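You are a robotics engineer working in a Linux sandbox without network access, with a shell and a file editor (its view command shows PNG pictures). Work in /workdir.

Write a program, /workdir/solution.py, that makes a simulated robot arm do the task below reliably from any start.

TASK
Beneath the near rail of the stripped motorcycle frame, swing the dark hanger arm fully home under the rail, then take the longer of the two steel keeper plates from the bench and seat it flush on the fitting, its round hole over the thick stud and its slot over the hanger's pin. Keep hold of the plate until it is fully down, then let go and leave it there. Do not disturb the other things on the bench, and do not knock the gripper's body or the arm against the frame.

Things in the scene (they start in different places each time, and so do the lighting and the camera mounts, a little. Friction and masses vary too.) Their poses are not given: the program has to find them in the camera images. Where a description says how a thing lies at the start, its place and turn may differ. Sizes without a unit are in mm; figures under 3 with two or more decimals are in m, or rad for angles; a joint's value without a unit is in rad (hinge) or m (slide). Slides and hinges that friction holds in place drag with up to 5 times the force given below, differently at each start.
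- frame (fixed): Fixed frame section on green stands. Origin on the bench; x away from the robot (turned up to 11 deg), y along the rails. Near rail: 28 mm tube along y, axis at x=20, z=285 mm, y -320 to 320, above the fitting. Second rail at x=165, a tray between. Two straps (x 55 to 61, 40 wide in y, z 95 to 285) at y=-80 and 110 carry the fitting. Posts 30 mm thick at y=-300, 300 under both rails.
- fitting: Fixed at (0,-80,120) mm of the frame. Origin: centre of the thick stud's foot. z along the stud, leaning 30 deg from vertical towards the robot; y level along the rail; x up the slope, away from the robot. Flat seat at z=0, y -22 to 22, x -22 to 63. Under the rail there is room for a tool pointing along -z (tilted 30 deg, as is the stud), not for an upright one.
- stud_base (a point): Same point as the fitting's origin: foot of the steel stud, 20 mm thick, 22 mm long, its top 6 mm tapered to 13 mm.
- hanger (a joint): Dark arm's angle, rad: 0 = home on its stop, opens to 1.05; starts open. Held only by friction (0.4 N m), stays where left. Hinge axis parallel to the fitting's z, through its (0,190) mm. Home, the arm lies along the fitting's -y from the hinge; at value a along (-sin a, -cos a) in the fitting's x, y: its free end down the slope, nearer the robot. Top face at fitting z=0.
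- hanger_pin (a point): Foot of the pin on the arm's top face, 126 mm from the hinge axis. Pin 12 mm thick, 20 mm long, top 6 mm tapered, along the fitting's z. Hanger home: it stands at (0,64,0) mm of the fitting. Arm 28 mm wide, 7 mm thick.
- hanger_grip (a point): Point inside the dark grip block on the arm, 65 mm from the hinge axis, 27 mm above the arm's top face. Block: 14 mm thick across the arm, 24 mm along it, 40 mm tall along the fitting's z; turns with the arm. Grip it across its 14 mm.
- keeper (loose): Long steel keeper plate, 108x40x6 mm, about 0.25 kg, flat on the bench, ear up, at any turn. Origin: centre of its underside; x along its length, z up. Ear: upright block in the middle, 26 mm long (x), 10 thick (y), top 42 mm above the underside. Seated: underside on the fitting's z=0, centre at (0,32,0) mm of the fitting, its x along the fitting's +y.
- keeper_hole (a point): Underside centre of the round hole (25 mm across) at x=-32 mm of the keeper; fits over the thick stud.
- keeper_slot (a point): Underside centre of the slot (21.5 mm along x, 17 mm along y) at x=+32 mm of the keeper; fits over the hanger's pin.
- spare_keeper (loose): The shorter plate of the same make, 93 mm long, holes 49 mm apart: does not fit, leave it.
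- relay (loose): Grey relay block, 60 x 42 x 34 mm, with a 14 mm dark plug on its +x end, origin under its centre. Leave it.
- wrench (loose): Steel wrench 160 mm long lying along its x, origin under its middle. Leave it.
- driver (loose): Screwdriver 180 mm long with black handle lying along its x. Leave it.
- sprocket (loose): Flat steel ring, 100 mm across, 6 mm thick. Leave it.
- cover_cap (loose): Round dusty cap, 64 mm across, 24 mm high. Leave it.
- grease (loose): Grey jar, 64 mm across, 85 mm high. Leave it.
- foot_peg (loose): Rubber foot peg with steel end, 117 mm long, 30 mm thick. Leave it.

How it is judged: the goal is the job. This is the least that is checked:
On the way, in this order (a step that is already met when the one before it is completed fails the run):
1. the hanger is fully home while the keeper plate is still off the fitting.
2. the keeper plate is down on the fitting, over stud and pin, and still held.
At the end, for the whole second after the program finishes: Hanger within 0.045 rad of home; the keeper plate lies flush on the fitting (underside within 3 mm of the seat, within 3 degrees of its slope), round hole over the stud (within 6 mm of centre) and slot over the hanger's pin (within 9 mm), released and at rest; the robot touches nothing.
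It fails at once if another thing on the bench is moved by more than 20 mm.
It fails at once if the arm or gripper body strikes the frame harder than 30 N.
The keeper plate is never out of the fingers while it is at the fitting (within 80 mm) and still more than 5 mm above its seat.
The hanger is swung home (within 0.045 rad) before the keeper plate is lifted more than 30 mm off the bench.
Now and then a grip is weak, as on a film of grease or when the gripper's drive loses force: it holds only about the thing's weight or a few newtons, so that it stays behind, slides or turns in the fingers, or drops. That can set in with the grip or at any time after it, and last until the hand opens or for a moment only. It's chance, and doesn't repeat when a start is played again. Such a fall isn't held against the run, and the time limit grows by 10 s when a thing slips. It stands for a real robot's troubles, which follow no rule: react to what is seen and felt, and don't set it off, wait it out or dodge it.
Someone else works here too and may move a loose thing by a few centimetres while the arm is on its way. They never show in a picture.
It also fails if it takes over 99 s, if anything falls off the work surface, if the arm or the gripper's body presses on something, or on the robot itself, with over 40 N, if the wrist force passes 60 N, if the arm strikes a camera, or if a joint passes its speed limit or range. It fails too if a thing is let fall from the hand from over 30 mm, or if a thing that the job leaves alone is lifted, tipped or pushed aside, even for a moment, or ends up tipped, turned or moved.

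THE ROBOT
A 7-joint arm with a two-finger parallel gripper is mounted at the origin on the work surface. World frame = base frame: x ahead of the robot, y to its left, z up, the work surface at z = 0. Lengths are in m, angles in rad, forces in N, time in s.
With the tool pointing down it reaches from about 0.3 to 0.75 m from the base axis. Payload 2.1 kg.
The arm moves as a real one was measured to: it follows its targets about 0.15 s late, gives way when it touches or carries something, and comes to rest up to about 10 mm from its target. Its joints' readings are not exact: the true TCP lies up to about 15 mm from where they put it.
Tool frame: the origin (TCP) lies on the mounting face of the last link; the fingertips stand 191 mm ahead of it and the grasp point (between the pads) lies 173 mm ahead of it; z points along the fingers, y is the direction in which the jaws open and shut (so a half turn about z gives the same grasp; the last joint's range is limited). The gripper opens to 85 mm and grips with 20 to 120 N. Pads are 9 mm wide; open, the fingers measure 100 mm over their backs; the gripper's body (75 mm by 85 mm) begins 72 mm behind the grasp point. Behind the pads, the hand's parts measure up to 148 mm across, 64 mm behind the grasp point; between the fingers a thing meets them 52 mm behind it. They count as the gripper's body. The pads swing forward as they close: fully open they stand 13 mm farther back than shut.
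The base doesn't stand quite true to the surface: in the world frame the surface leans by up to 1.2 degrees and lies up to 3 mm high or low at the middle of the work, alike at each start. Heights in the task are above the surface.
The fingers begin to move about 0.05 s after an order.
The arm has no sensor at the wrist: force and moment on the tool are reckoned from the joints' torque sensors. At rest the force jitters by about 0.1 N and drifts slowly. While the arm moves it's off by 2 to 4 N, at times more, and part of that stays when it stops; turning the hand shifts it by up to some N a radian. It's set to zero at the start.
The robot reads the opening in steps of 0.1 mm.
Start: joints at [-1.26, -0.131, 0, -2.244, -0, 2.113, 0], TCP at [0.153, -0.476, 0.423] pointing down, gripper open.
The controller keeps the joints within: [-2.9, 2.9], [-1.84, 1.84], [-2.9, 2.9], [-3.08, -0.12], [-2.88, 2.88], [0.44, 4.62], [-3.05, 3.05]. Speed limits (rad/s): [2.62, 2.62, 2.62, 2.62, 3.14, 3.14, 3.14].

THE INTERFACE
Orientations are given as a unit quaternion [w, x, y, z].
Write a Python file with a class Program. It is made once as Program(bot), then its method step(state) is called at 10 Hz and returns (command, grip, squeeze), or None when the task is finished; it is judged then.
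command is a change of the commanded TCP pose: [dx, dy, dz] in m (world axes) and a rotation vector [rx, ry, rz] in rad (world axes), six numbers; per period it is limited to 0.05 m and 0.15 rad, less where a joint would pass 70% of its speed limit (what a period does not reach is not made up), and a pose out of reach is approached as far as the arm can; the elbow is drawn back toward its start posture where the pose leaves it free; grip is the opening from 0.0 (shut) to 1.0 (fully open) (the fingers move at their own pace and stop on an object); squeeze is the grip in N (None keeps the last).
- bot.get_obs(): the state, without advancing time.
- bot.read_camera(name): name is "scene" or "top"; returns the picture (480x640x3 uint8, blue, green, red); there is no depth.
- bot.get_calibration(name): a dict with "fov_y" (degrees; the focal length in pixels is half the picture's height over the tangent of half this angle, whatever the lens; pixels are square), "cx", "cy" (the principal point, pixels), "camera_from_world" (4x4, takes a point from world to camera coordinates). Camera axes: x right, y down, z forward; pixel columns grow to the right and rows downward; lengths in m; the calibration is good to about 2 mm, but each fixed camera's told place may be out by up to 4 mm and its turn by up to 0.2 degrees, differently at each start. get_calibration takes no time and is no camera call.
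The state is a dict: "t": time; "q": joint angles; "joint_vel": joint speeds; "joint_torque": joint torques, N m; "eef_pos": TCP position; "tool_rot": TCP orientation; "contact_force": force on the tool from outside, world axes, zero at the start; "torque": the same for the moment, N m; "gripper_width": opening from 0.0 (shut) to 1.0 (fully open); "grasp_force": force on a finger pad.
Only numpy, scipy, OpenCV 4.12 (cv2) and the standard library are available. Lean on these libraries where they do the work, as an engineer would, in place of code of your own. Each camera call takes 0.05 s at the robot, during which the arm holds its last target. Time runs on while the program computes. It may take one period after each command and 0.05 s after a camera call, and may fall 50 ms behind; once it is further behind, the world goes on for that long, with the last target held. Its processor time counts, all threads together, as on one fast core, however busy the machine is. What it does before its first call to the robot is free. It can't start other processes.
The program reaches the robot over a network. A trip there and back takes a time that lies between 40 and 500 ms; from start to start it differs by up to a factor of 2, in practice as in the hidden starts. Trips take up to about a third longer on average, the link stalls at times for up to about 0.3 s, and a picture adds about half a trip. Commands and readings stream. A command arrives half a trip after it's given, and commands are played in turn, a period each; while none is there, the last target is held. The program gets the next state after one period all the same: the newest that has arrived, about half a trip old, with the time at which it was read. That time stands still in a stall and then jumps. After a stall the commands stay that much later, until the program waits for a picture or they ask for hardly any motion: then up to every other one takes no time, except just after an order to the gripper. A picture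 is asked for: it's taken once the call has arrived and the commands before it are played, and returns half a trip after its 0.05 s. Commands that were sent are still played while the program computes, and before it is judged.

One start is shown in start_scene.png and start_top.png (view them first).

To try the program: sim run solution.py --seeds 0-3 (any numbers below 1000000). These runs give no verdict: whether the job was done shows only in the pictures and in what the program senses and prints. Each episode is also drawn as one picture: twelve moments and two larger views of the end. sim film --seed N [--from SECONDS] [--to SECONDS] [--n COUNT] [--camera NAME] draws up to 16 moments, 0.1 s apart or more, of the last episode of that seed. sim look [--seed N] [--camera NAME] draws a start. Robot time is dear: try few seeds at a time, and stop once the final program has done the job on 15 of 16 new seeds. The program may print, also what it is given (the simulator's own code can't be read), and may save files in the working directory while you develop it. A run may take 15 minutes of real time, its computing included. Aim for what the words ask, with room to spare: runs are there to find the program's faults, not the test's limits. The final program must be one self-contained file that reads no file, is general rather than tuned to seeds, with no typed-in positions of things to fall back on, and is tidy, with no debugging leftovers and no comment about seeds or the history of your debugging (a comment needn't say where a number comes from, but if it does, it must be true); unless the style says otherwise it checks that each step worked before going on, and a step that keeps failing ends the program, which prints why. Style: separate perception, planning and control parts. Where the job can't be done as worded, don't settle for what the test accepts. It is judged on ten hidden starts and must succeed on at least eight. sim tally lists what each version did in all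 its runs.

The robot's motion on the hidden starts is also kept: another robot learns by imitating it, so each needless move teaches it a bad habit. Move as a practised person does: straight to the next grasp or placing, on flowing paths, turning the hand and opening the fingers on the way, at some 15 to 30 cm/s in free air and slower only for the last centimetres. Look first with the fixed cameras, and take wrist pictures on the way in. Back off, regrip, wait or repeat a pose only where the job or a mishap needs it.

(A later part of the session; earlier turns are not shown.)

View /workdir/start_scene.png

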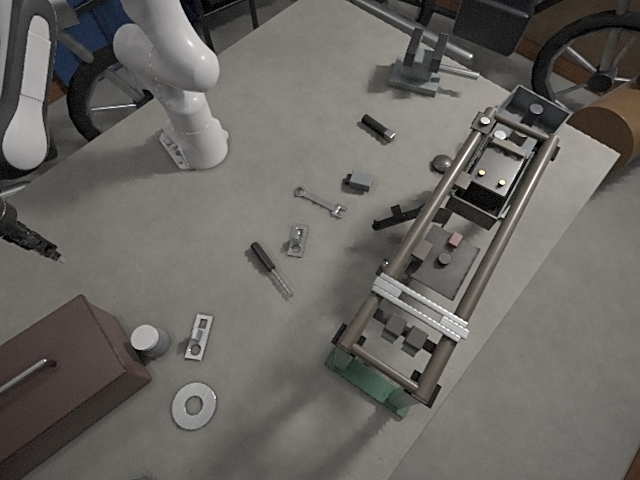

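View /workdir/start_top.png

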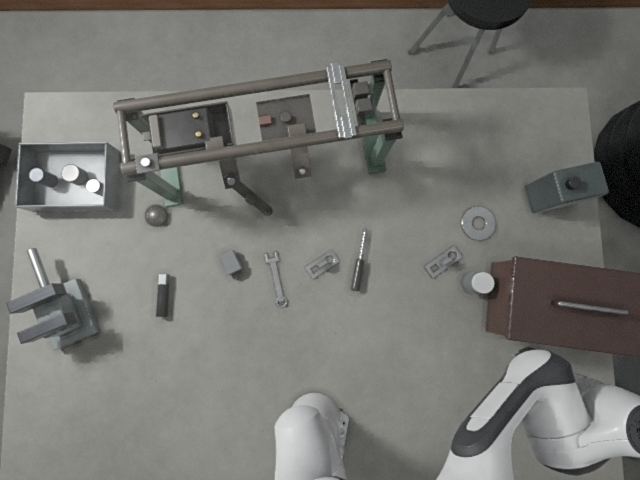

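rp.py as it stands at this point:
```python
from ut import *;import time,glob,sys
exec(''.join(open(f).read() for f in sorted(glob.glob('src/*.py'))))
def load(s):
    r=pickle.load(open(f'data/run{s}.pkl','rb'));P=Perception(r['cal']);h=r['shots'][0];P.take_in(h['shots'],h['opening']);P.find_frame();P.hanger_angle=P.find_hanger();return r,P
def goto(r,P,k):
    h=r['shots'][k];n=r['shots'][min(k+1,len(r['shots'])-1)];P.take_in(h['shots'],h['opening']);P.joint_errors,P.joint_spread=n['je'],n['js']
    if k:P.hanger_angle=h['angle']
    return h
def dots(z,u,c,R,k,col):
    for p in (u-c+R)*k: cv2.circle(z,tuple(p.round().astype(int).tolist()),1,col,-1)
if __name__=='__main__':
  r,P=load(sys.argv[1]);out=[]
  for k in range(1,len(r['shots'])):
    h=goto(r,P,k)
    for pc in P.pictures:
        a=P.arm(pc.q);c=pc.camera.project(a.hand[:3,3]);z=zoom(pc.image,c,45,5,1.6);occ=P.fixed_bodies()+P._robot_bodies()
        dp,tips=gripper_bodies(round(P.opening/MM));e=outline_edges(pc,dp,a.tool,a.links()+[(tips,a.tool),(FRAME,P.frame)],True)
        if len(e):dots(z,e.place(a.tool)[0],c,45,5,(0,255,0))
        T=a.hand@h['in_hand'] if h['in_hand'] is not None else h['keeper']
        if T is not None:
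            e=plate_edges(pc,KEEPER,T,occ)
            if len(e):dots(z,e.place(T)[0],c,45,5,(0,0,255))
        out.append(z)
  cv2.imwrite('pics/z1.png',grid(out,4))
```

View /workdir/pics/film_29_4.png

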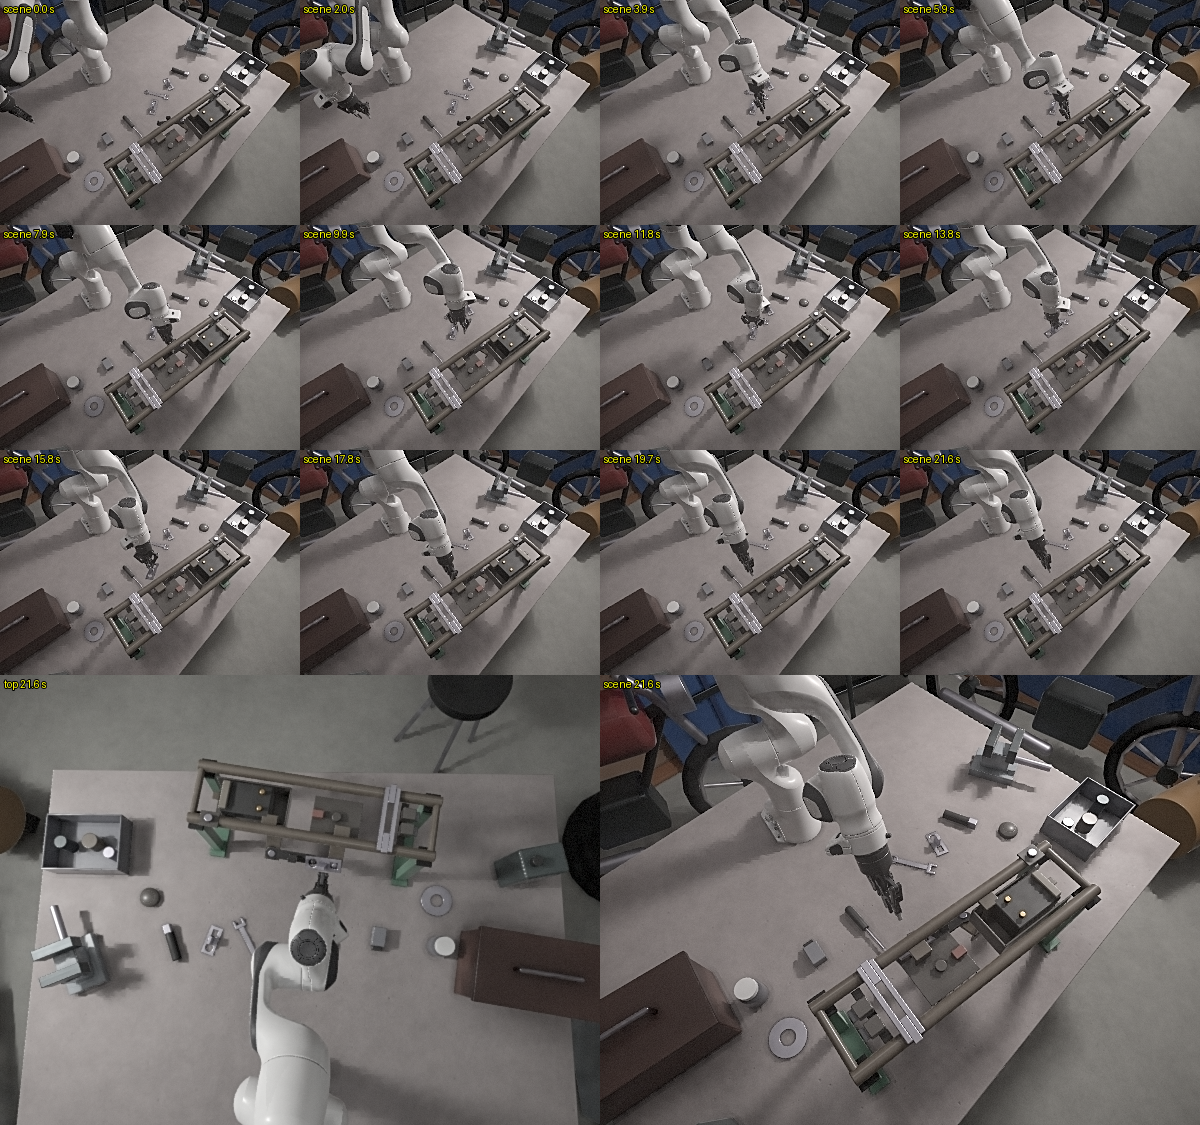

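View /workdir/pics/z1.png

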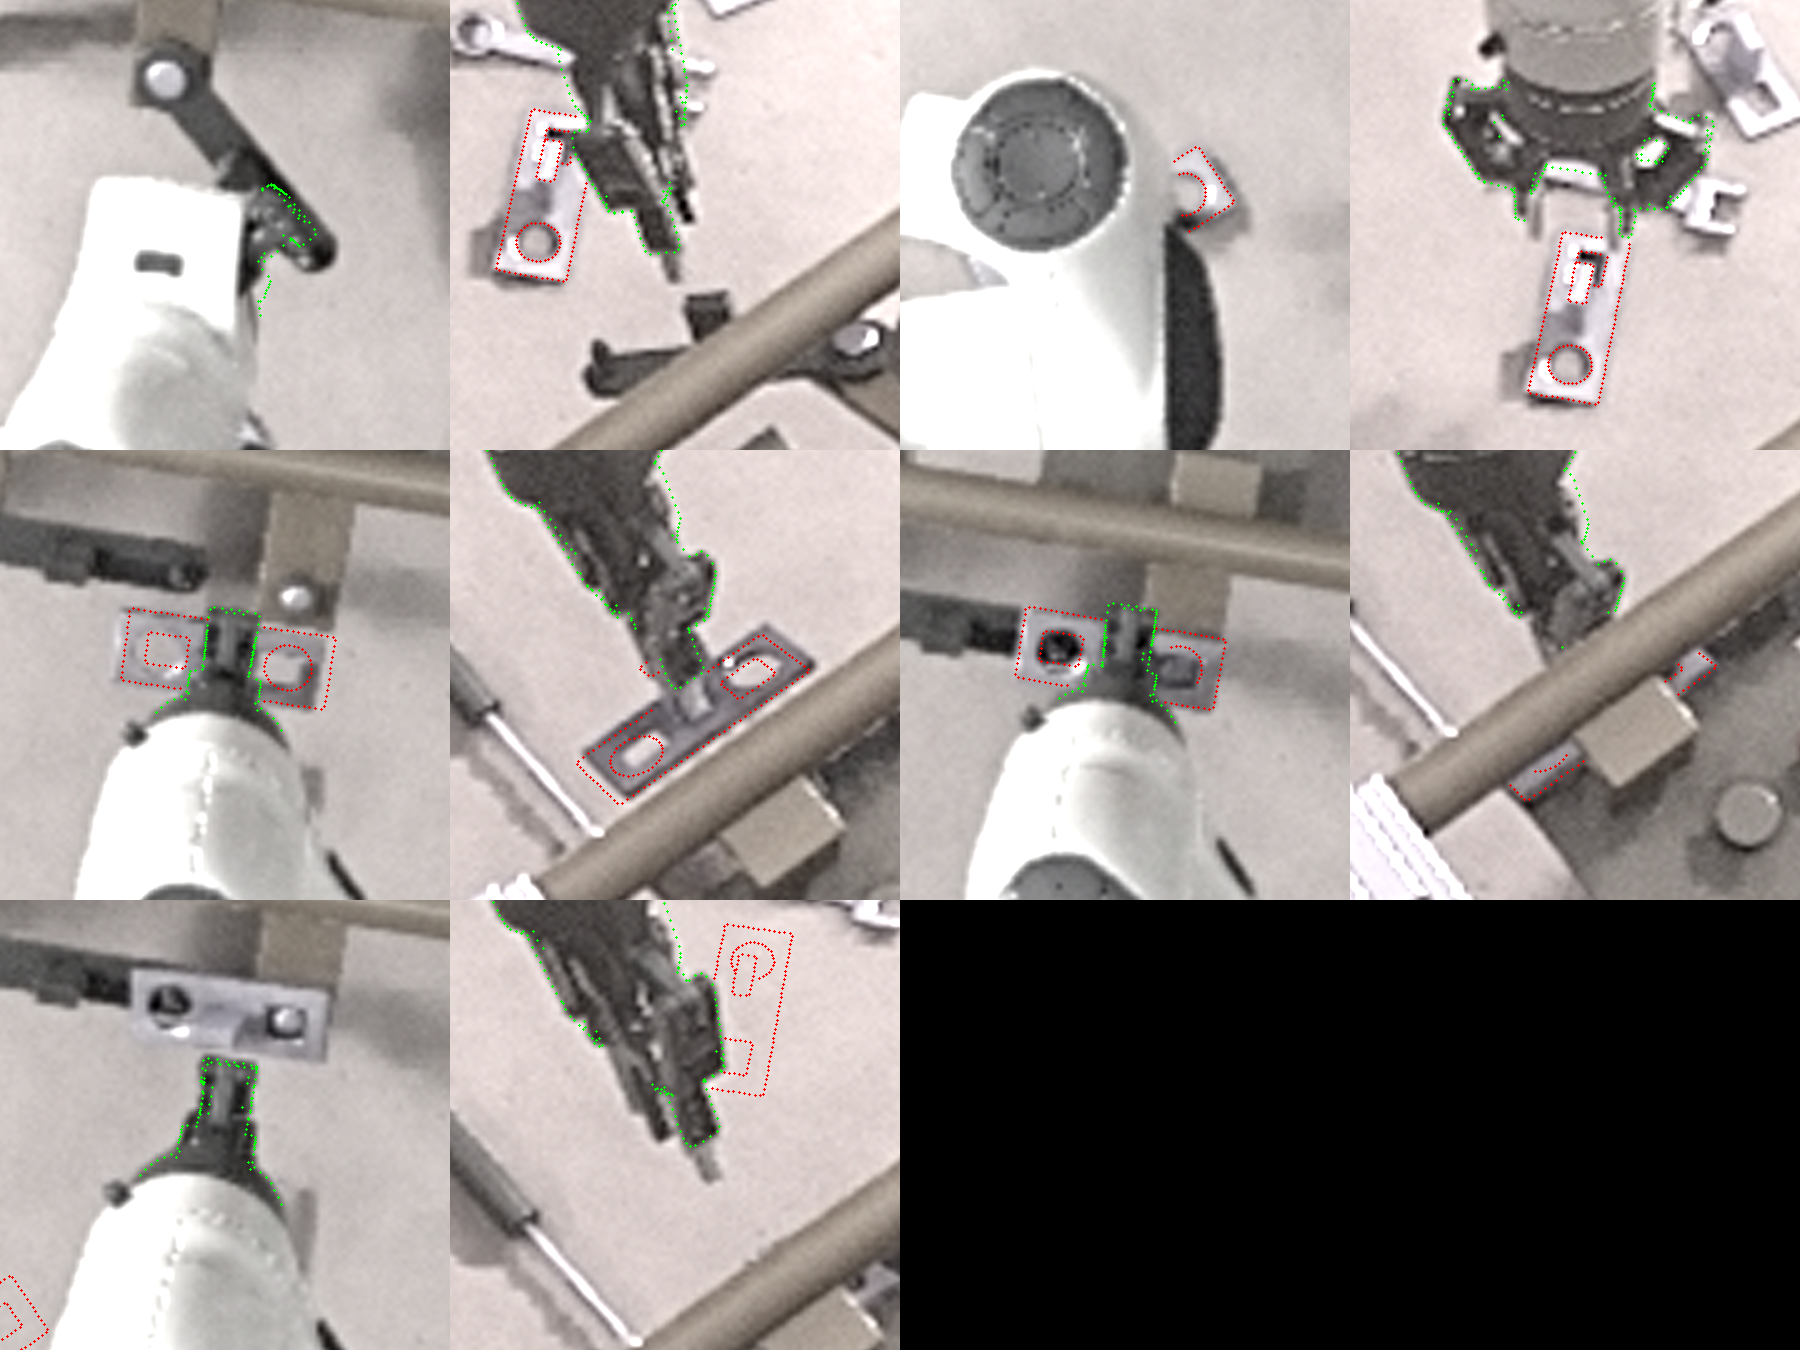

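```bash
cd /workdir; cat > t1.py <<'E'
from rp import *
r,P=load(4)
for k in(1,2,3):
  h=r['shots'][k];print(h['t'],(h['shots']['top'][1]-h['shots']['scene'][1])/DEG, difference(ArmPose(h['shots']['top'][1]).hand,ArmPose(h['shots']['scene'][1]).hand)[:3]*1e3)
h=r['shots'][1];P.take_in(h['shots'],h['opening']);print(h['opening']);q=P.pictures[0].q
for rep in range(4):
    P.joint_spread=np.eye(7)*.6*DEG;print(P.find_hand(),difference(P.arm(q).hand,ArmPose(q).hand)[:3]*1e3,P.joint_errors/DEG)
je=r['shots'][-1]['je'];print(difference(ArmPose(q+je).hand,ArmPose(q).hand)[:3]*1e3)
out=[]
for je in(r['shots'][2]['je'],je):
  for pc in P.pictures:
    a=ArmPose(pc.q+je);c=pc.camera.project(a.tool[:3,3]);z=zoom(pc.image,c,85,5,1.6)
    dp,tips=gripper_bodies(round(P.opening/MM));e=outline_edges(pc,dp,a.tool,a.links()+[(tips,a.tool),(FRAME,P.frame)],True);dots(z,e.place(a.tool)[0],c,85,5,(0,255,0))
    e=outline_edges(pc,WRIST_CAP,a.wrist,(),True);dots(z,e.place(a.wrist)[0],c,85,5,(0,255,0));out.append(z)
cv2.imwrite('pics/z1.png',grid(out,2))
E
python3 t1.py
```

View /workdir/pics/z1.png

```text
4.575 [-0.6878  0.0002  0.7445 -0.0001  0.     -0.0782 -0.0001] [-0.378   0.1991 -0.6415]
10.825 [-0.2599 -0.0001  0.2014 -0.1039  0.      0.      0.0454] [-0.9104 -0.6606 -0.6733]
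16.8 [ 0.      0.     -0.      0.     -0.0614 -0.0443 -0.2801] [-0.1452  0.0852 -0.1687]
0.03600655737704918
True [-3.42    0.1451  0.4202] [ 0.1664 -0.8434  0.1534 -0.4386 -0.1887 -0.3951 -0.073 ]
True [-4.406   0.5838 -0.51  ] [ 0.2571 -0.8483  0.1425 -0.5373 -0.0944 -0.4471 -0.1809]
True [-4.5779  0.6287 -0.6056] [ 0.3213 -0.8614  0.1017 -0.5602  0.0187 -0.4631 -0.276 ]
True [-4.7285  0.7539 -0.7267] [ 0.389  -0.8632  0.0634 -0.5786  0.1413 -0.4764 -0.3623]
[-6.955   0.714  -3.7224]
```

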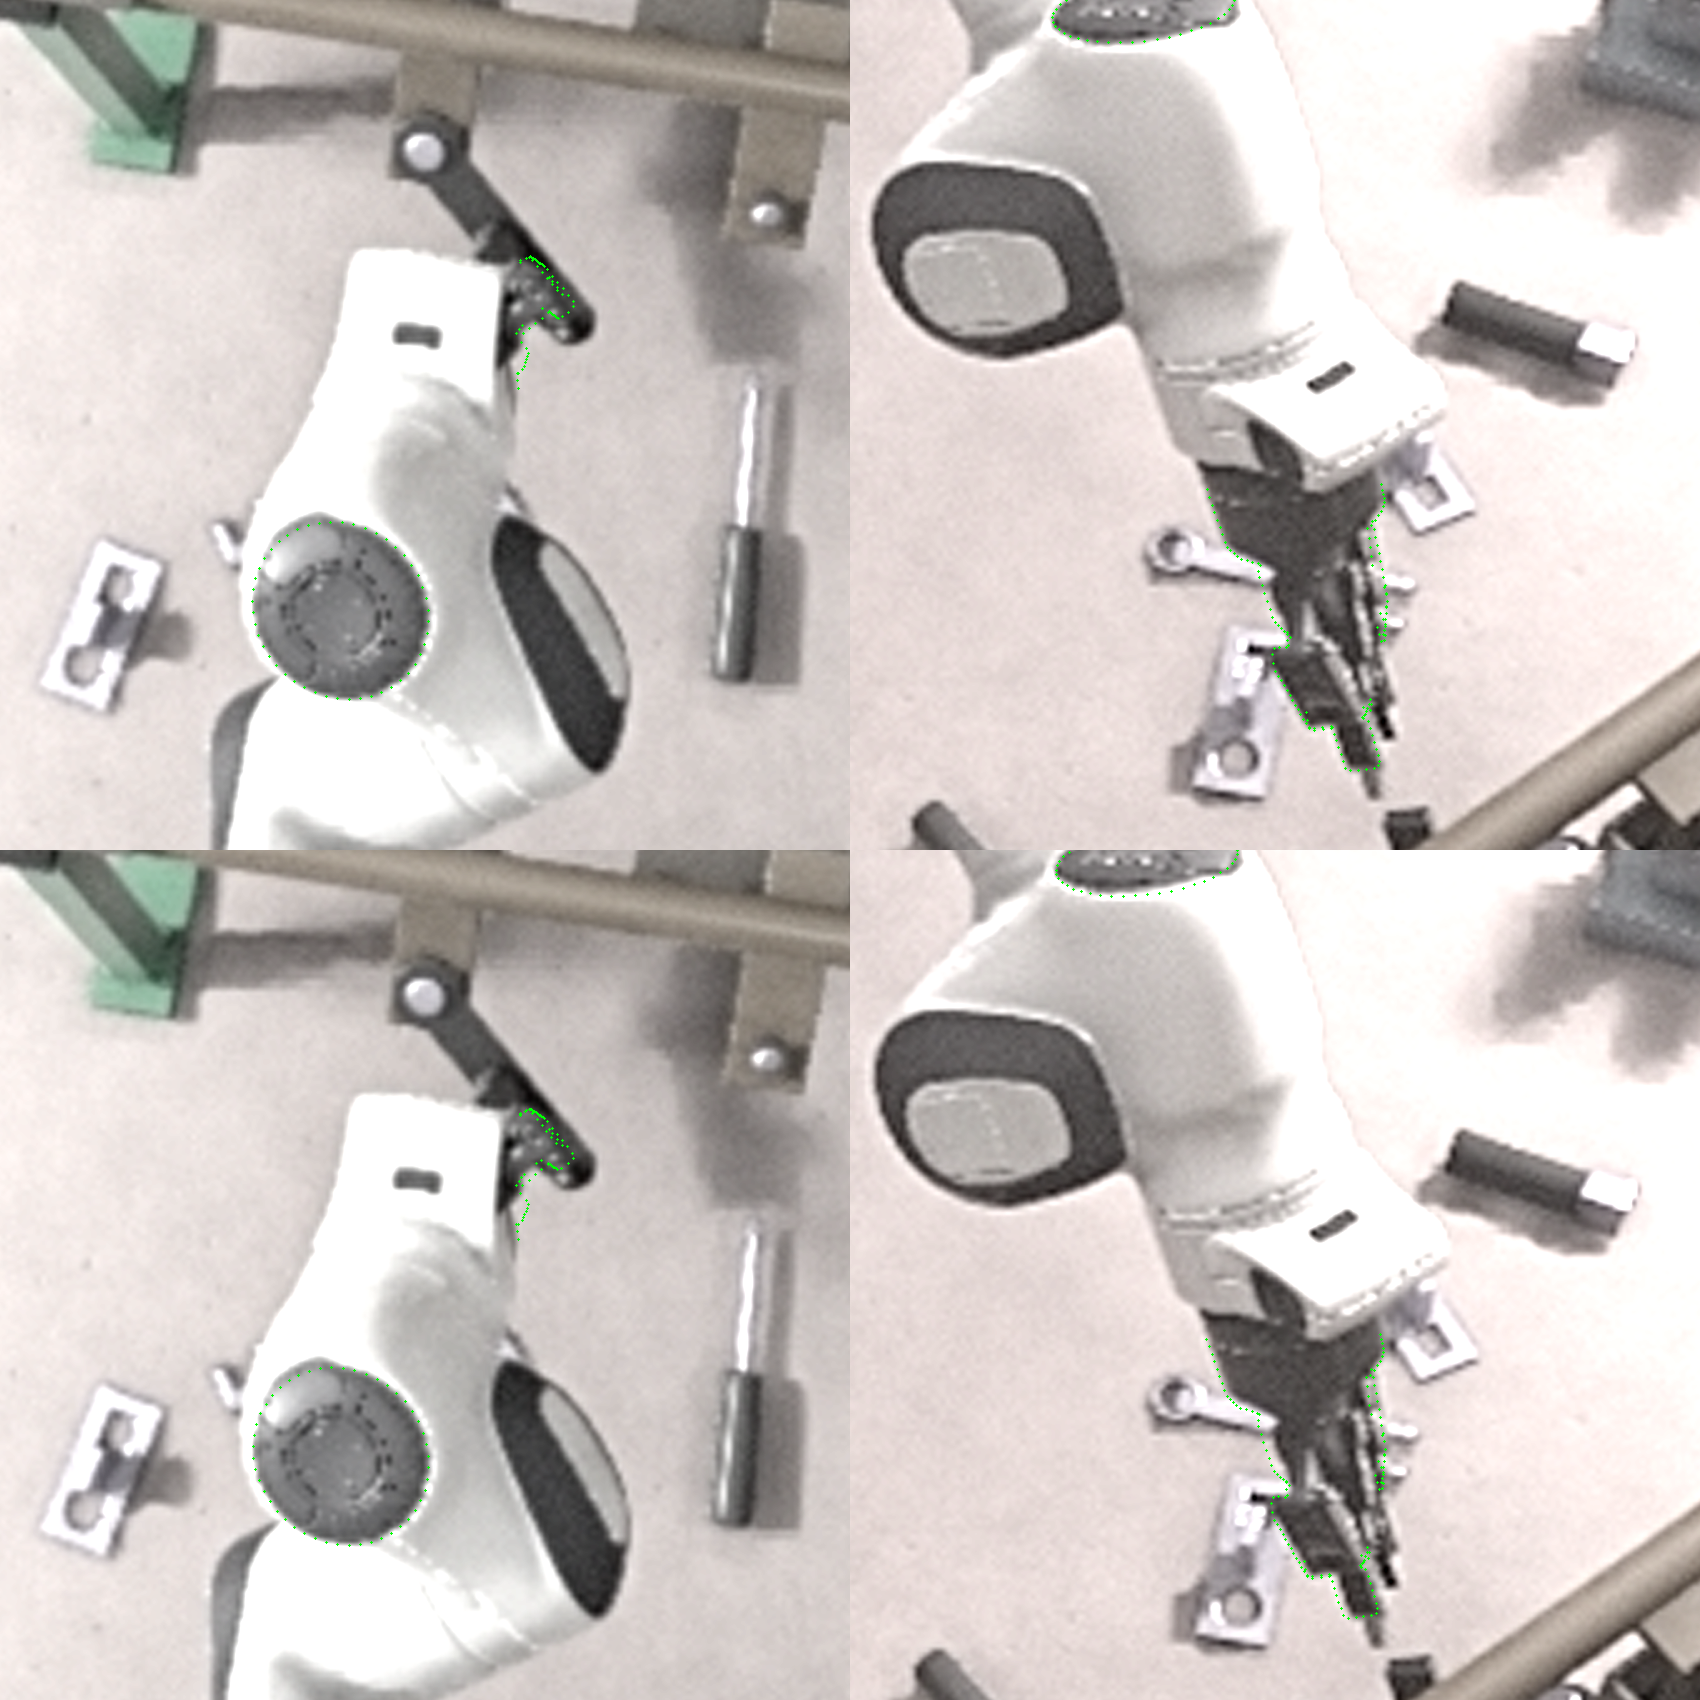

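```bash
cd /workdir; cat > t2.py <<'E'
from rp import *
def joint(P,H,je):
  E=[]
  for h in H:
    P.take_in(h['shots'],h['opening']);dp,tips=gripper_bodies(round(P.opening/MM));ed=[]
    for pc in P.pictures:
        a=ArmPose(pc.q+je);ed+=[outline_edges(pc,dp,a.tool,a.links()+[(tips,a.tool),(FRAME,P.frame)],True),outline_edges(pc,WRIST_CAP,a.wrist,(),True)]
    E.append(ed)
  def po(ed,e): return [T for k in(0,2) for a in[ArmPose(ed[k].picture.q+e)] for T in(a.tool,a.wrist)]
  je,_=fit(sum(E,[]),lambda e:sum([po(ed,e) for ed in E],[]),je,0*je,np.ones(7)*.6*DEG,(4,3,2,2,1.5,1.5));print(je/DEG)
  for ed in E:
    Ts=po(ed,je);x,sp=fit(ed,lambda p:[pose(p)@T for T in Ts],np.zeros(3),np.zeros(3),[.01]*3,(3,2,2,1.5));q=ed[0].picture.q
    print('  total',difference(ArmPose(q+je).hand,ArmPose(q).hand)[:3]*1e3,'resid',x*1e3,np.linalg.norm(sp,axis=1)*1e3,round(agreement(ed,Ts),2),q.round(2))
if __name__=='__main__':
  for s in sys.argv[1:]:
    if s=='p':
      log,shots=pickle.load(open('data/p2.pkl','rb'));P=Perception({c:shots[0][c+'_cal'] for c in('top','scene')});H=[dict(shots={c:(d[c][0],d['obs']['q']) for c in('top','scene')},opening=d['obs']['gripper_width']*.085) for d in shots]
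      P.take_in(H[0]['shots'],.036);P.find_frame();joint(P,H[1:],np.array([-0.3083,0.0226,0.9587,-0.1542,0.9176,-0.4511,-0.4569])*DEG)
    else:
      r,P=load(s);joint(P,r['shots'][1:],r['shots'][-1]['je'])
E
python3 t2.py p 4
```

```text
[-0.4158 -0.0223  1.1675 -0.1345  0.8825 -0.4137 -0.4104]
  total [ 1.3263  8.2759 -1.3658] resid [0.2515 0.6275 0.314 ] [0.4755 0.266  0.8026] 0.58 [-0.83 -0.02  0.27 -2.48  0.02  2.45  0.99]
  total [-0.8     7.4046 -1.3744] resid [0.4286 0.1897 0.9925] [0.4148 0.2945 0.804 ] 0.61 [-0.58 -0.06  0.22 -2.61  0.02  2.53  0.43]
  total [-2.5513  6.8746 -1.3813] resid [0.2067 0.0548 0.3111] [0.407  0.3505 0.808 ] 0.66 [-0.31 -0.07  0.2  -2.63  0.02  2.53 -0.12]
  total [-4.7639  5.6179 -1.4409] resid [ 0.8429 -0.6252  1.2673] [0.4118 0.4281 0.8623] 0.61 [ 0.01 -0.07  0.22 -2.62  0.02  2.54 -0.55]
  total [-6.1431  5.3044 -1.3114] resid [ 1.0066 -0.6907  1.0786] [0.3986 0.4975 0.8369] 0.63 [ 0.24  0.01  0.2  -2.52  0.01  2.54 -1.11]
  total [-6.7796  4.7092 -1.2961] resid [ 1.3074 -0.6588  0.8732] [0.4336 0.5641 0.8403] 0.58 [ 0.39  0.02  0.17 -2.51  0.01  2.54 -1.78]
  total [-3.1825  3.8331 -2.4578] resid [ 0.1334 -0.948   0.6232] [0.2973 0.3035 0.5283] 0.63 [ 0.1  -0.24  0.07 -2.72 -0.41  2.96 -1.53]
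  total [-3.1195  3.7989 -2.4056] resid [ 0.1468 -0.5144  0.2748] [0.2716 0.2914 0.4901] 0.65 [ 0.11 -0.24  0.06 -2.72 -0.45  2.96 -1.83]
  total [-2.4762  4.6258 -2.3869] resid [-0.0504  0.0645 -0.223 ] [0.3586 0.2698 0.6133] 0.7 [ 0.04 -0.26 -0.06 -2.77 -0.07  3.01 -1.53]
  total [-0.684   2.5058 -2.7834] resid [0.1806 0.1226 1.2721] [0.6352 0.3069 0.853 ] 0.54 [ 0.24  0.14 -0.62 -3.   -0.42  4.05 -1.48]
  total [ 0.0492  2.5147 -2.5628] resid [0.2792 0.0465 0.7152] [0.386  0.249  0.7346] 0.57 [ 0.02  0.21 -0.48 -2.96 -0.61  4.22  0.14]
  total [ 0.0492  2.5147 -2.5628] resid [0.3763 0.059  0.4062] [0.3813 0.2498 0.7433] 0.59 [ 0.02  0.21 -0.48 -2.96 -0.61  4.22  0.14]
  total [ 5.3435  7.0126 -0.9164] resid [0.2159 0.0843 0.7218] [0.4147 0.2709 0.7528] 0.57 [-0.02  0.39 -0.64 -2.07 -2.33  3.92  1.92]
[ 0.3337 -0.6991  0.1595 -0.7039  0.2289 -0.6141 -0.389 ]
  total [-6.551   0.8681 -3.3251] resid [0.2159 0.1862 1.8677] [0.4409 0.432  0.7598] 0.54 [-0.74 -0.07  0.78 -2.6  -0.5   3.05 -0.1 ]
  total [-7.5261  2.2019 -0.2039] resid [-0.4593  0.6017 -0.3189] [0.4231 0.4626 0.8868] 0.6 [ 0.02 -0.04  0.16 -2.61  0.02  2.57 -1.99]
  total [-5.5877  4.7515 -1.7237] resid [-0.3182 -0.0682 -0.4811] [0.3979 0.3019 0.7503] 0.7 [-0.29 -0.07  0.17 -2.61 -0.02  3.07  1.61]
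  total [-5.1211  4.7728 -0.8621] resid [-0.1869 -0.5302 -0.6488] [0.4223 0.3267 0.8137] 0.63 [-0.26  0.1   0.07 -2.47 -0.36  3.11  1.89]
  total [-5.5596  4.5109 -2.2352] resid [0.1199 0.0064 0.0423] [0.3537 0.2581 0.6247] 0.64 [-0.22 -0.21  0.08 -2.67 -0.13  2.99  1.71]
```

```bash
cd /workdir; cat > t3.py <<'E'
from rp import *
r=pickle.load(open(f'data/run{sys.argv[1]}.pkl','rb'));S=r['steps']
t=np.array([s[0]['t'] for s in S]);W=np.array([s[1][:3,3] for s in S]);H=np.array([s[2][:3,3] for s in S]);B=np.array([s[3][:3] for s in S]);O=np.array([s[4][:3] for s in S])
ks=[k for k in range(9,len(S)) if t[k]-t[k-8]<.95 and abs(S[k][0]['grasp_force'])<1 or t[k]-t[k-8]<.95 and S[k][0]['gripper_width']<.11]
A=np.array([[(W+B)[k-j]-(W+B)[k-1] for j in range(2,9)] for k in ks]).transpose(0,2,1).reshape(-1,7);b=np.array([H[k]-(W+B)[k-1]+(B[k]*0) for k in ks]).ravel()
from scipy.optimize import nnls
print(nnls(A,b)[0])
F=r['frame']@FITTING if sys.argv[4]=='f' else np.eye(4)
for k in range(len(S)):
    if float(sys.argv[2])<t[k]<float(sys.argv[3]): print(round(t[k],2),*[(v*1e3).round(1) for v in(apply(inverse(F),W[k]),apply(inverse(F),H[k]),B[k]@F[:3,:3],O[k]@F[:3,:3])],S[k][0]['contact_force'].round(1),(S[k][0]['q']/DEG).round(1))
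E
python3 t3.py 4 15.5 19 f; python3 t3.py 4 10 13 w
```

```text
[0.     0.4548 0.5924 0.     0.     0.     0.    ]
15.51 [-42.4  48.3  90.9] [-61.5  65.4  92.4] [3.2 0.6 0.1] [3.6 0.9 1.5] [ 1.8  0.3 -3.2] [ -10.3   -6.1    6.8 -150.    -3.2  166.2   39.2]
15.6 [-37.2  44.2  90.4] [-56.9  61.3  92.9] [3.2 0.6 0.1] [4.  1.1 0.1] [ 1.   1.  -1.9] [ -11.2   -6.1    7.3 -150.    -3.2  167.1   45.3]
15.69 [-32.   40.   89.8] [-52.3  57.2  93.5] [3.2 0.6 0.1] [ 4.2  1.1 -0.4] [ 0.1  0.9 -2. ] [ -12.1   -6.1    7.7 -150.1   -3.2  168.1   51.5]
15.8 [-27.6  36.5  89.2] [-47.   52.4  94. ] [3.2 0.6 0.1] [ 4.3  1.1 -0.4] [ 0.5  1.5 -1.7] [ -13.2   -6.     8.2 -150.1   -3.2  169.2   58.7]
15.9 [-24.5  34.   88.8] [-42.4  48.1  93.6] [3.2 0.6 0.1] [ 4.5  1.  -0.3] [ 0.5  1.2 -2.5] [ -14.1   -5.8    8.6 -150.1   -3.2  170.4   65.3]
15.98 [-22.8  32.6  88.5] [-39.   44.6  92.5] [3.2 0.6 0.1] [ 4.7  1.  -0.3] [-0.2  0.9 -3.9] [ -14.9   -5.4    8.9 -150.1   -3.1  171.6   70.8]
16.09 [-22.   31.9  88.4] [-34.9  40.2  90.7] [3.2 0.6 0.1] [ 4.8  0.9 -0.2] [ 0.8  0.9 -3.9] [ -15.7   -4.9    9.2 -150.1   -2.8  173.1   77.6]
16.2 [-22.   31.9  88.4] [-30.9  36.4  89.5] [3.2 0.6 0.1] [ 4.8  0.8 -0.1] [ 0.2  1.5 -3.9] [ -16.3   -4.4    9.4 -150.    -2.2  174.3   83.3]
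16.31 [-22.   31.9  88.4] [-27.4  34.   88.9] [3.5 1.  0.2] [ 4.8  0.8 -0.1] [ 0.1  0.9 -3. ] [ -16.6   -4.1    9.5 -149.9   -1.7  175.2   87.6]
16.41 [-22.3  32.1  87.1] [-25.1  32.6  88.2] [ 5.6 -0.  -0.1] [ 6.2  0.3 -0.7] [-0.5  1.6 -1.9] [ -16.7   -4.     9.5 -149.8   -1.3  175.6   90.1]
16.99 [-15.7  30.8  84.1] [-25.1  32.6  88.2] [ 5.6 -0.  -0.1] [ 6.5  0.4 -0.8] [-0.1  1.8 -3.2] [ -16.7   -3.9    9.5 -149.8   -1.1  175.9   92.6]
17.08 [-9.6 29.7 80.6] [-25.   32.6  88.2] [ 5.5 -0.  -0.1] [ 6.5  0.4 -0.8] [-0.3  2.3 -3.2] [ -16.7   -3.9    9.5 -149.7   -1.1  175.9   92.7]
17.18 [-4.3 28.7 76.2] [-22.4  32.8  88.3] [ 5.4 -0.2 -0.4] [ 7.2  0.5 -0.9] [-1.2  0.9 -3.4] [ -16.7   -3.7    9.5 -149.4   -1.4  175.9   93.1]
17.29 [-0.8 28.  70.2] [-15.5  32.8  87.5] [ 5.  -0.7 -1.1] [ 7.2  0.6 -0.8] [-0.9  2.4 -2.3] [ -17.    -3.2    9.5 -148.5   -3.8  175.9   95.1]
17.39 [-0.2 27.9 62.6] [-8.4 31.8 84.9] [ 4.4 -1.1 -1.9] [ 7.2  0.7 -0.8] [ 1.   1.4 -2.5] [ -17.6   -2.2    9.5 -147.2   -7.   175.9   97.7]
17.49 [-0.3 27.9 57.5] [-3.  30.7 80.4] [ 4.  -1.4 -2.4] [ 7.2  0.8 -0.8] [ 1.6  2.2 -2.6] [ -18.1   -1.     9.5 -145.9  -10.6  175.9  100.6]
17.58 [-0.3 27.9 54. ] [-0.2 29.7 74.8] [ 3.6 -1.6 -2.5] [ 7.2  0.9 -0.8] [ 0.3  2.7 -2.3] [ -18.3    0.3    9.2 -144.8  -13.4  175.9  102.9]
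17.69 [-0.3 27.9 50.5] [ 0.2 27.6 66.5] [ 3.6 -1.3 -2.6] [ 7.2  0.8 -0.8] [ 1.3  2.3 -2.9] [ -18.3    2.     8.6 -143.7  -16.3  175.9  105.1]
17.78 [-0.3 27.9 47. ] [-0.6 25.5 59.3] [ 3.8 -0.6 -2.6] [ 7.1  0.8 -0.9] [ 0.2  1.9 -2.7] [ -18.3    3.3    8.2 -143.   -17.8  176.2  106.2]
17.89 [-0.3 27.9 43.5] [-1.1 24.1 52.6] [ 3.8 -0.6 -2.6] [ 7.1  0.7 -0.9] [ 0.4  1.7 -2.8] [ -18.1    4.6    7.6 -142.4  -18.7  176.8  106.7]
17.98 [-0.3 27.9 40. ] [-0.1 24.5 49.3] [ 3.8 -0.6 -2.6] [ 7.1  0.9 -0.9] [ 0.4  1.8 -1.9] [ -17.5    5.3    6.9 -142.1  -19.1  177.4  107. ]
18.09 [ 1.  26.2 46.2] [ 1.  26.2 46.2] [ 3.8 -0.6 -2.6] [-1.9 -1.1  2.6] [-3.8  1.9  3.4] [ -16.6    5.8    6.  -141.8  -19.6  177.9  107.4]
18.55 [ 1.  26.2 46.2] [ 1.  26.2 46.2] [ 3.8 -0.6 -2.6] [-1.9 -1.1  2.6] [-5.8  2.1  5.8] [ -13.8    5.9    3.1 -141.8  -20.6  178.1  108.6]
18.65 [ 1.  26.2 46.2] [ 1.  26.2 46.2] [ 3.8 -0.6 -2.6] [-1.9 -1.1  2.6] [-5.9  2.1  5.9] [ -13.7    5.9    3.1 -141.8  -20.6  178.1  108.6]
18.75 [ 1.  26.2 46.2] [ 1.  26.1 46.1] [ 3.8 -0.6 -2.6] [-1.9 -1.1  2.6] [ 0.7  1.1 -0.8] [ -13.8    5.9    3.1 -141.8  -20.6  178.1  108.6]
18.83 [ 1.  26.3 49.3] [ 1.  26.1 46.1] [ 3.8 -0.6 -2.6] [-3.  -1.2  3.1] [ 0.6  1.3 -0.5] [ -13.8    5.9    3.1 -141.8  -20.6  178.1  108.6]
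18.94 [ 1.  26.6 58.5] [ 1.  26.1 46.1] [ 3.8 -0.5 -2.6] [-3.6 -1.1  3.4] [ 0.7  0.8 -0.5] [ -13.8    5.9    3.1 -141.8  -20.6  178.1  108.6]
[0.     0.4548 0.5924 0.     0.     0.     0.    ]
10.05 [429.5  82.1 101.2] [478.8  63.8 143.3] [1.3 0.6 2. ] [ 0.4  1.5 -2.4] [ 3.5  4.  -0. ] [  -3.4   -5.5   11.7 -147.7   -3.8  151.8  -98.7]
10.17 [428.6  82.5  97.7] [453.3  71.8 128.6] [1.3 0.6 2. ] [ 1.9  1.8 -2.6] [5.  3.5 0.4] [  -1.7   -5.5   11.2 -148.7   -1.4  148.8 -105.1]
10.27 [428.6  82.5  97.7] [437.9  77.1 117.9] [1.3 0.6 2. ] [ 1.9  1.8 -2.7] [3.  3.  0.7] [  -0.5   -5.    10.8 -149.5    0.   147.5 -109.4]
10.36 [428.6  82.5  97.7] [430.9  80.5 108.6] [1.3 0.6 2. ] [ 1.8  1.7 -2.8] [ 3.8  3.2 -0.4] [   0.3   -4.    10.4 -149.7    0.8  147.5 -111.9]
10.47 [423.9  82.9  91.3] [423.3  83.1  94.5] [2.5 1.4 2.5] [ 1.8  1.4 -2.8] [4.5 3.4 1.4] [   0.8   -2.8    9.9 -149.7    1.1  147.5 -113.5]
11.21 [425.2  82.2  81.6] [423.3  83.2  94.5] [2.5 1.4 2.5] [ 1.9  0.7 -2.8] [3.3 3.8 0.1] [   1.7   -2.1    8.9 -149.3    1.1  147.5 -114.4]
11.3 [426.4  81.7  66.9] [423.3  83.2  94.5] [2.5 1.4 2.5] [ 2.2 -0.6 -2.9] [3.1 3.9 0.1] [   1.7   -2.1    8.9 -149.3    1.1  147.5 -114.4]
11.41 [426.3  81.8  56.8] [423.2  82.9  94. ] [2.6 1.5 2.5] [ 2.2 -0.9 -2.9] [3.  4.3 0.5] [   1.8   -2.     8.8 -149.3    1.1  147.5 -114.5]
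11.5 [426.3  81.9  48.1] [423.7  82.5  90.5] [2.7 1.5 2.5] [ 2.2 -0.8 -2.9] [4.3 3.5 1.2] [   1.9   -1.5    8.5 -149.3    1.1  148.1 -114.7]
11.61 [426.3  82.   39.3] [424.   81.9  79.3] [2.7 1.5 2.5] [ 2.1 -0.8 -2.9] [4.2 4.2 1.3] [   2.1    0.3    8.1 -149.4    1.1  150.  -115.1]
11.71 [426.3  82.1  31. ] [423.6  81.9  65.2] [2.7 1.5 2.5] [ 2.  -0.7 -2.9] [5.2 3.3 0.6] [   2.3    2.6    7.8 -149.5    1.1  152.2 -115.1]
11.8 [426.3  82.1  27.7] [423.4  82.2  53.5] [3.6 1.4 2.4] [ 1.9 -0.7 -2.8] [4.5 3.6 0.7] [   2.6    4.5    7.4 -149.5    0.9  154.1 -115.1]
11.9 [426.3  82.1  27.7] [423.3  82.4  43.5] [4.2 1.3 2.4] [ 1.8 -0.6 -2.8] [4.3 3.1 1.2] [   2.9    6.2    7.1 -149.5    0.6  155.7 -115.1]
12.01 [426.3  82.1  27.7] [423.4  82.4  35.3] [4.6 1.2 2.4] [ 1.8 -0.6 -2.8] [4.4 3.  0.1] [   3.3    7.5    6.7 -149.5    0.3  157.2 -115. ]
12.11 [426.3  82.1  27.7] [423.9  82.4  30.1] [4.6 1.2 2.4] [ 1.7 -0.5 -2.8] [ 4.5  3.4 -0.4] [   3.6    8.5    6.3 -149.5   -0.   158.2 -114.8]
12.2 [426.3  82.1  27.7] [424.8  82.6  28.1] [4.6 1.2 2.4] [ 1.7 -0.5 -2.8] [ 4.5  4.1 -0.4] [   3.9    8.9    6.1 -149.4   -0.3  158.7 -114.6]
12.3 [426.3  82.1  27.7] [426.1  82.8  28.4] [4.6 1.2 2.4] [ 1.7 -0.5 -2.7] [4.8 3.3 0.2] [   4.2    8.9    5.8 -149.3   -0.4  158.8 -114.5]
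12.4 [426.3  82.1  27.7] [426.9  83.   28.7] [4.6 1.2 2.4] [ 1.7 -0.5 -2.7] [4.1 4.3 1.3] [   4.4    8.9    5.6 -149.2   -0.4  158.8 -114.5]
12.51 [426.3  82.1  27.7] [427.6  83.1  29.2] [4.6 1.2 2.4] [ 1.7 -0.5 -2.7] [ 4.7  3.7 -0.1] [   4.6    8.9    5.4 -149.2   -0.4  158.9 -114.4]
12.59 [426.3  82.1  32.2] [427.6  83.1  29.1] [4.3 0.9 2. ] [-2.2 -1.4  5. ] [4.3 4.  1. ] [   4.7    8.9    5.3 -149.2   -0.4  158.9 -114.4]
12.71 [426.3  82.   41.4] [427.6  83.1  29.1] [4.  0.7 1.7] [-2.8 -0.9  5.3] [4.1 4.  1.5] [   4.8    8.9    5.2 -149.2   -0.4  158.9 -114.4]
12.81 [426.6  81.5  58.3] [427.6  83.2  29.1] [3.8 0.5 1.6] [-3.  -0.2  5.3] [4.1 3.8 1.8] [   5.     8.9    5.1 -149.2   -0.4  158.9 -114.4]
12.9 [429.9  77.6  74.9] [427.8  83.2  29.3] [3.4 0.3 1.7] [-3.  -0.   5.3] [ 3.8  3.7 -1.5] [   5.1    8.9    5.  -149.2   -0.4  158.9 -114.4]
12.99 [434.   72.7  85.3] [429.1  83.1  30.9] [2.7 0.2 1.7] [-3.   0.1  5.3] [ 4.   2.9 -2.9] [   5.1    8.7    4.9 -149.2   -0.4  158.8 -114.4]
```

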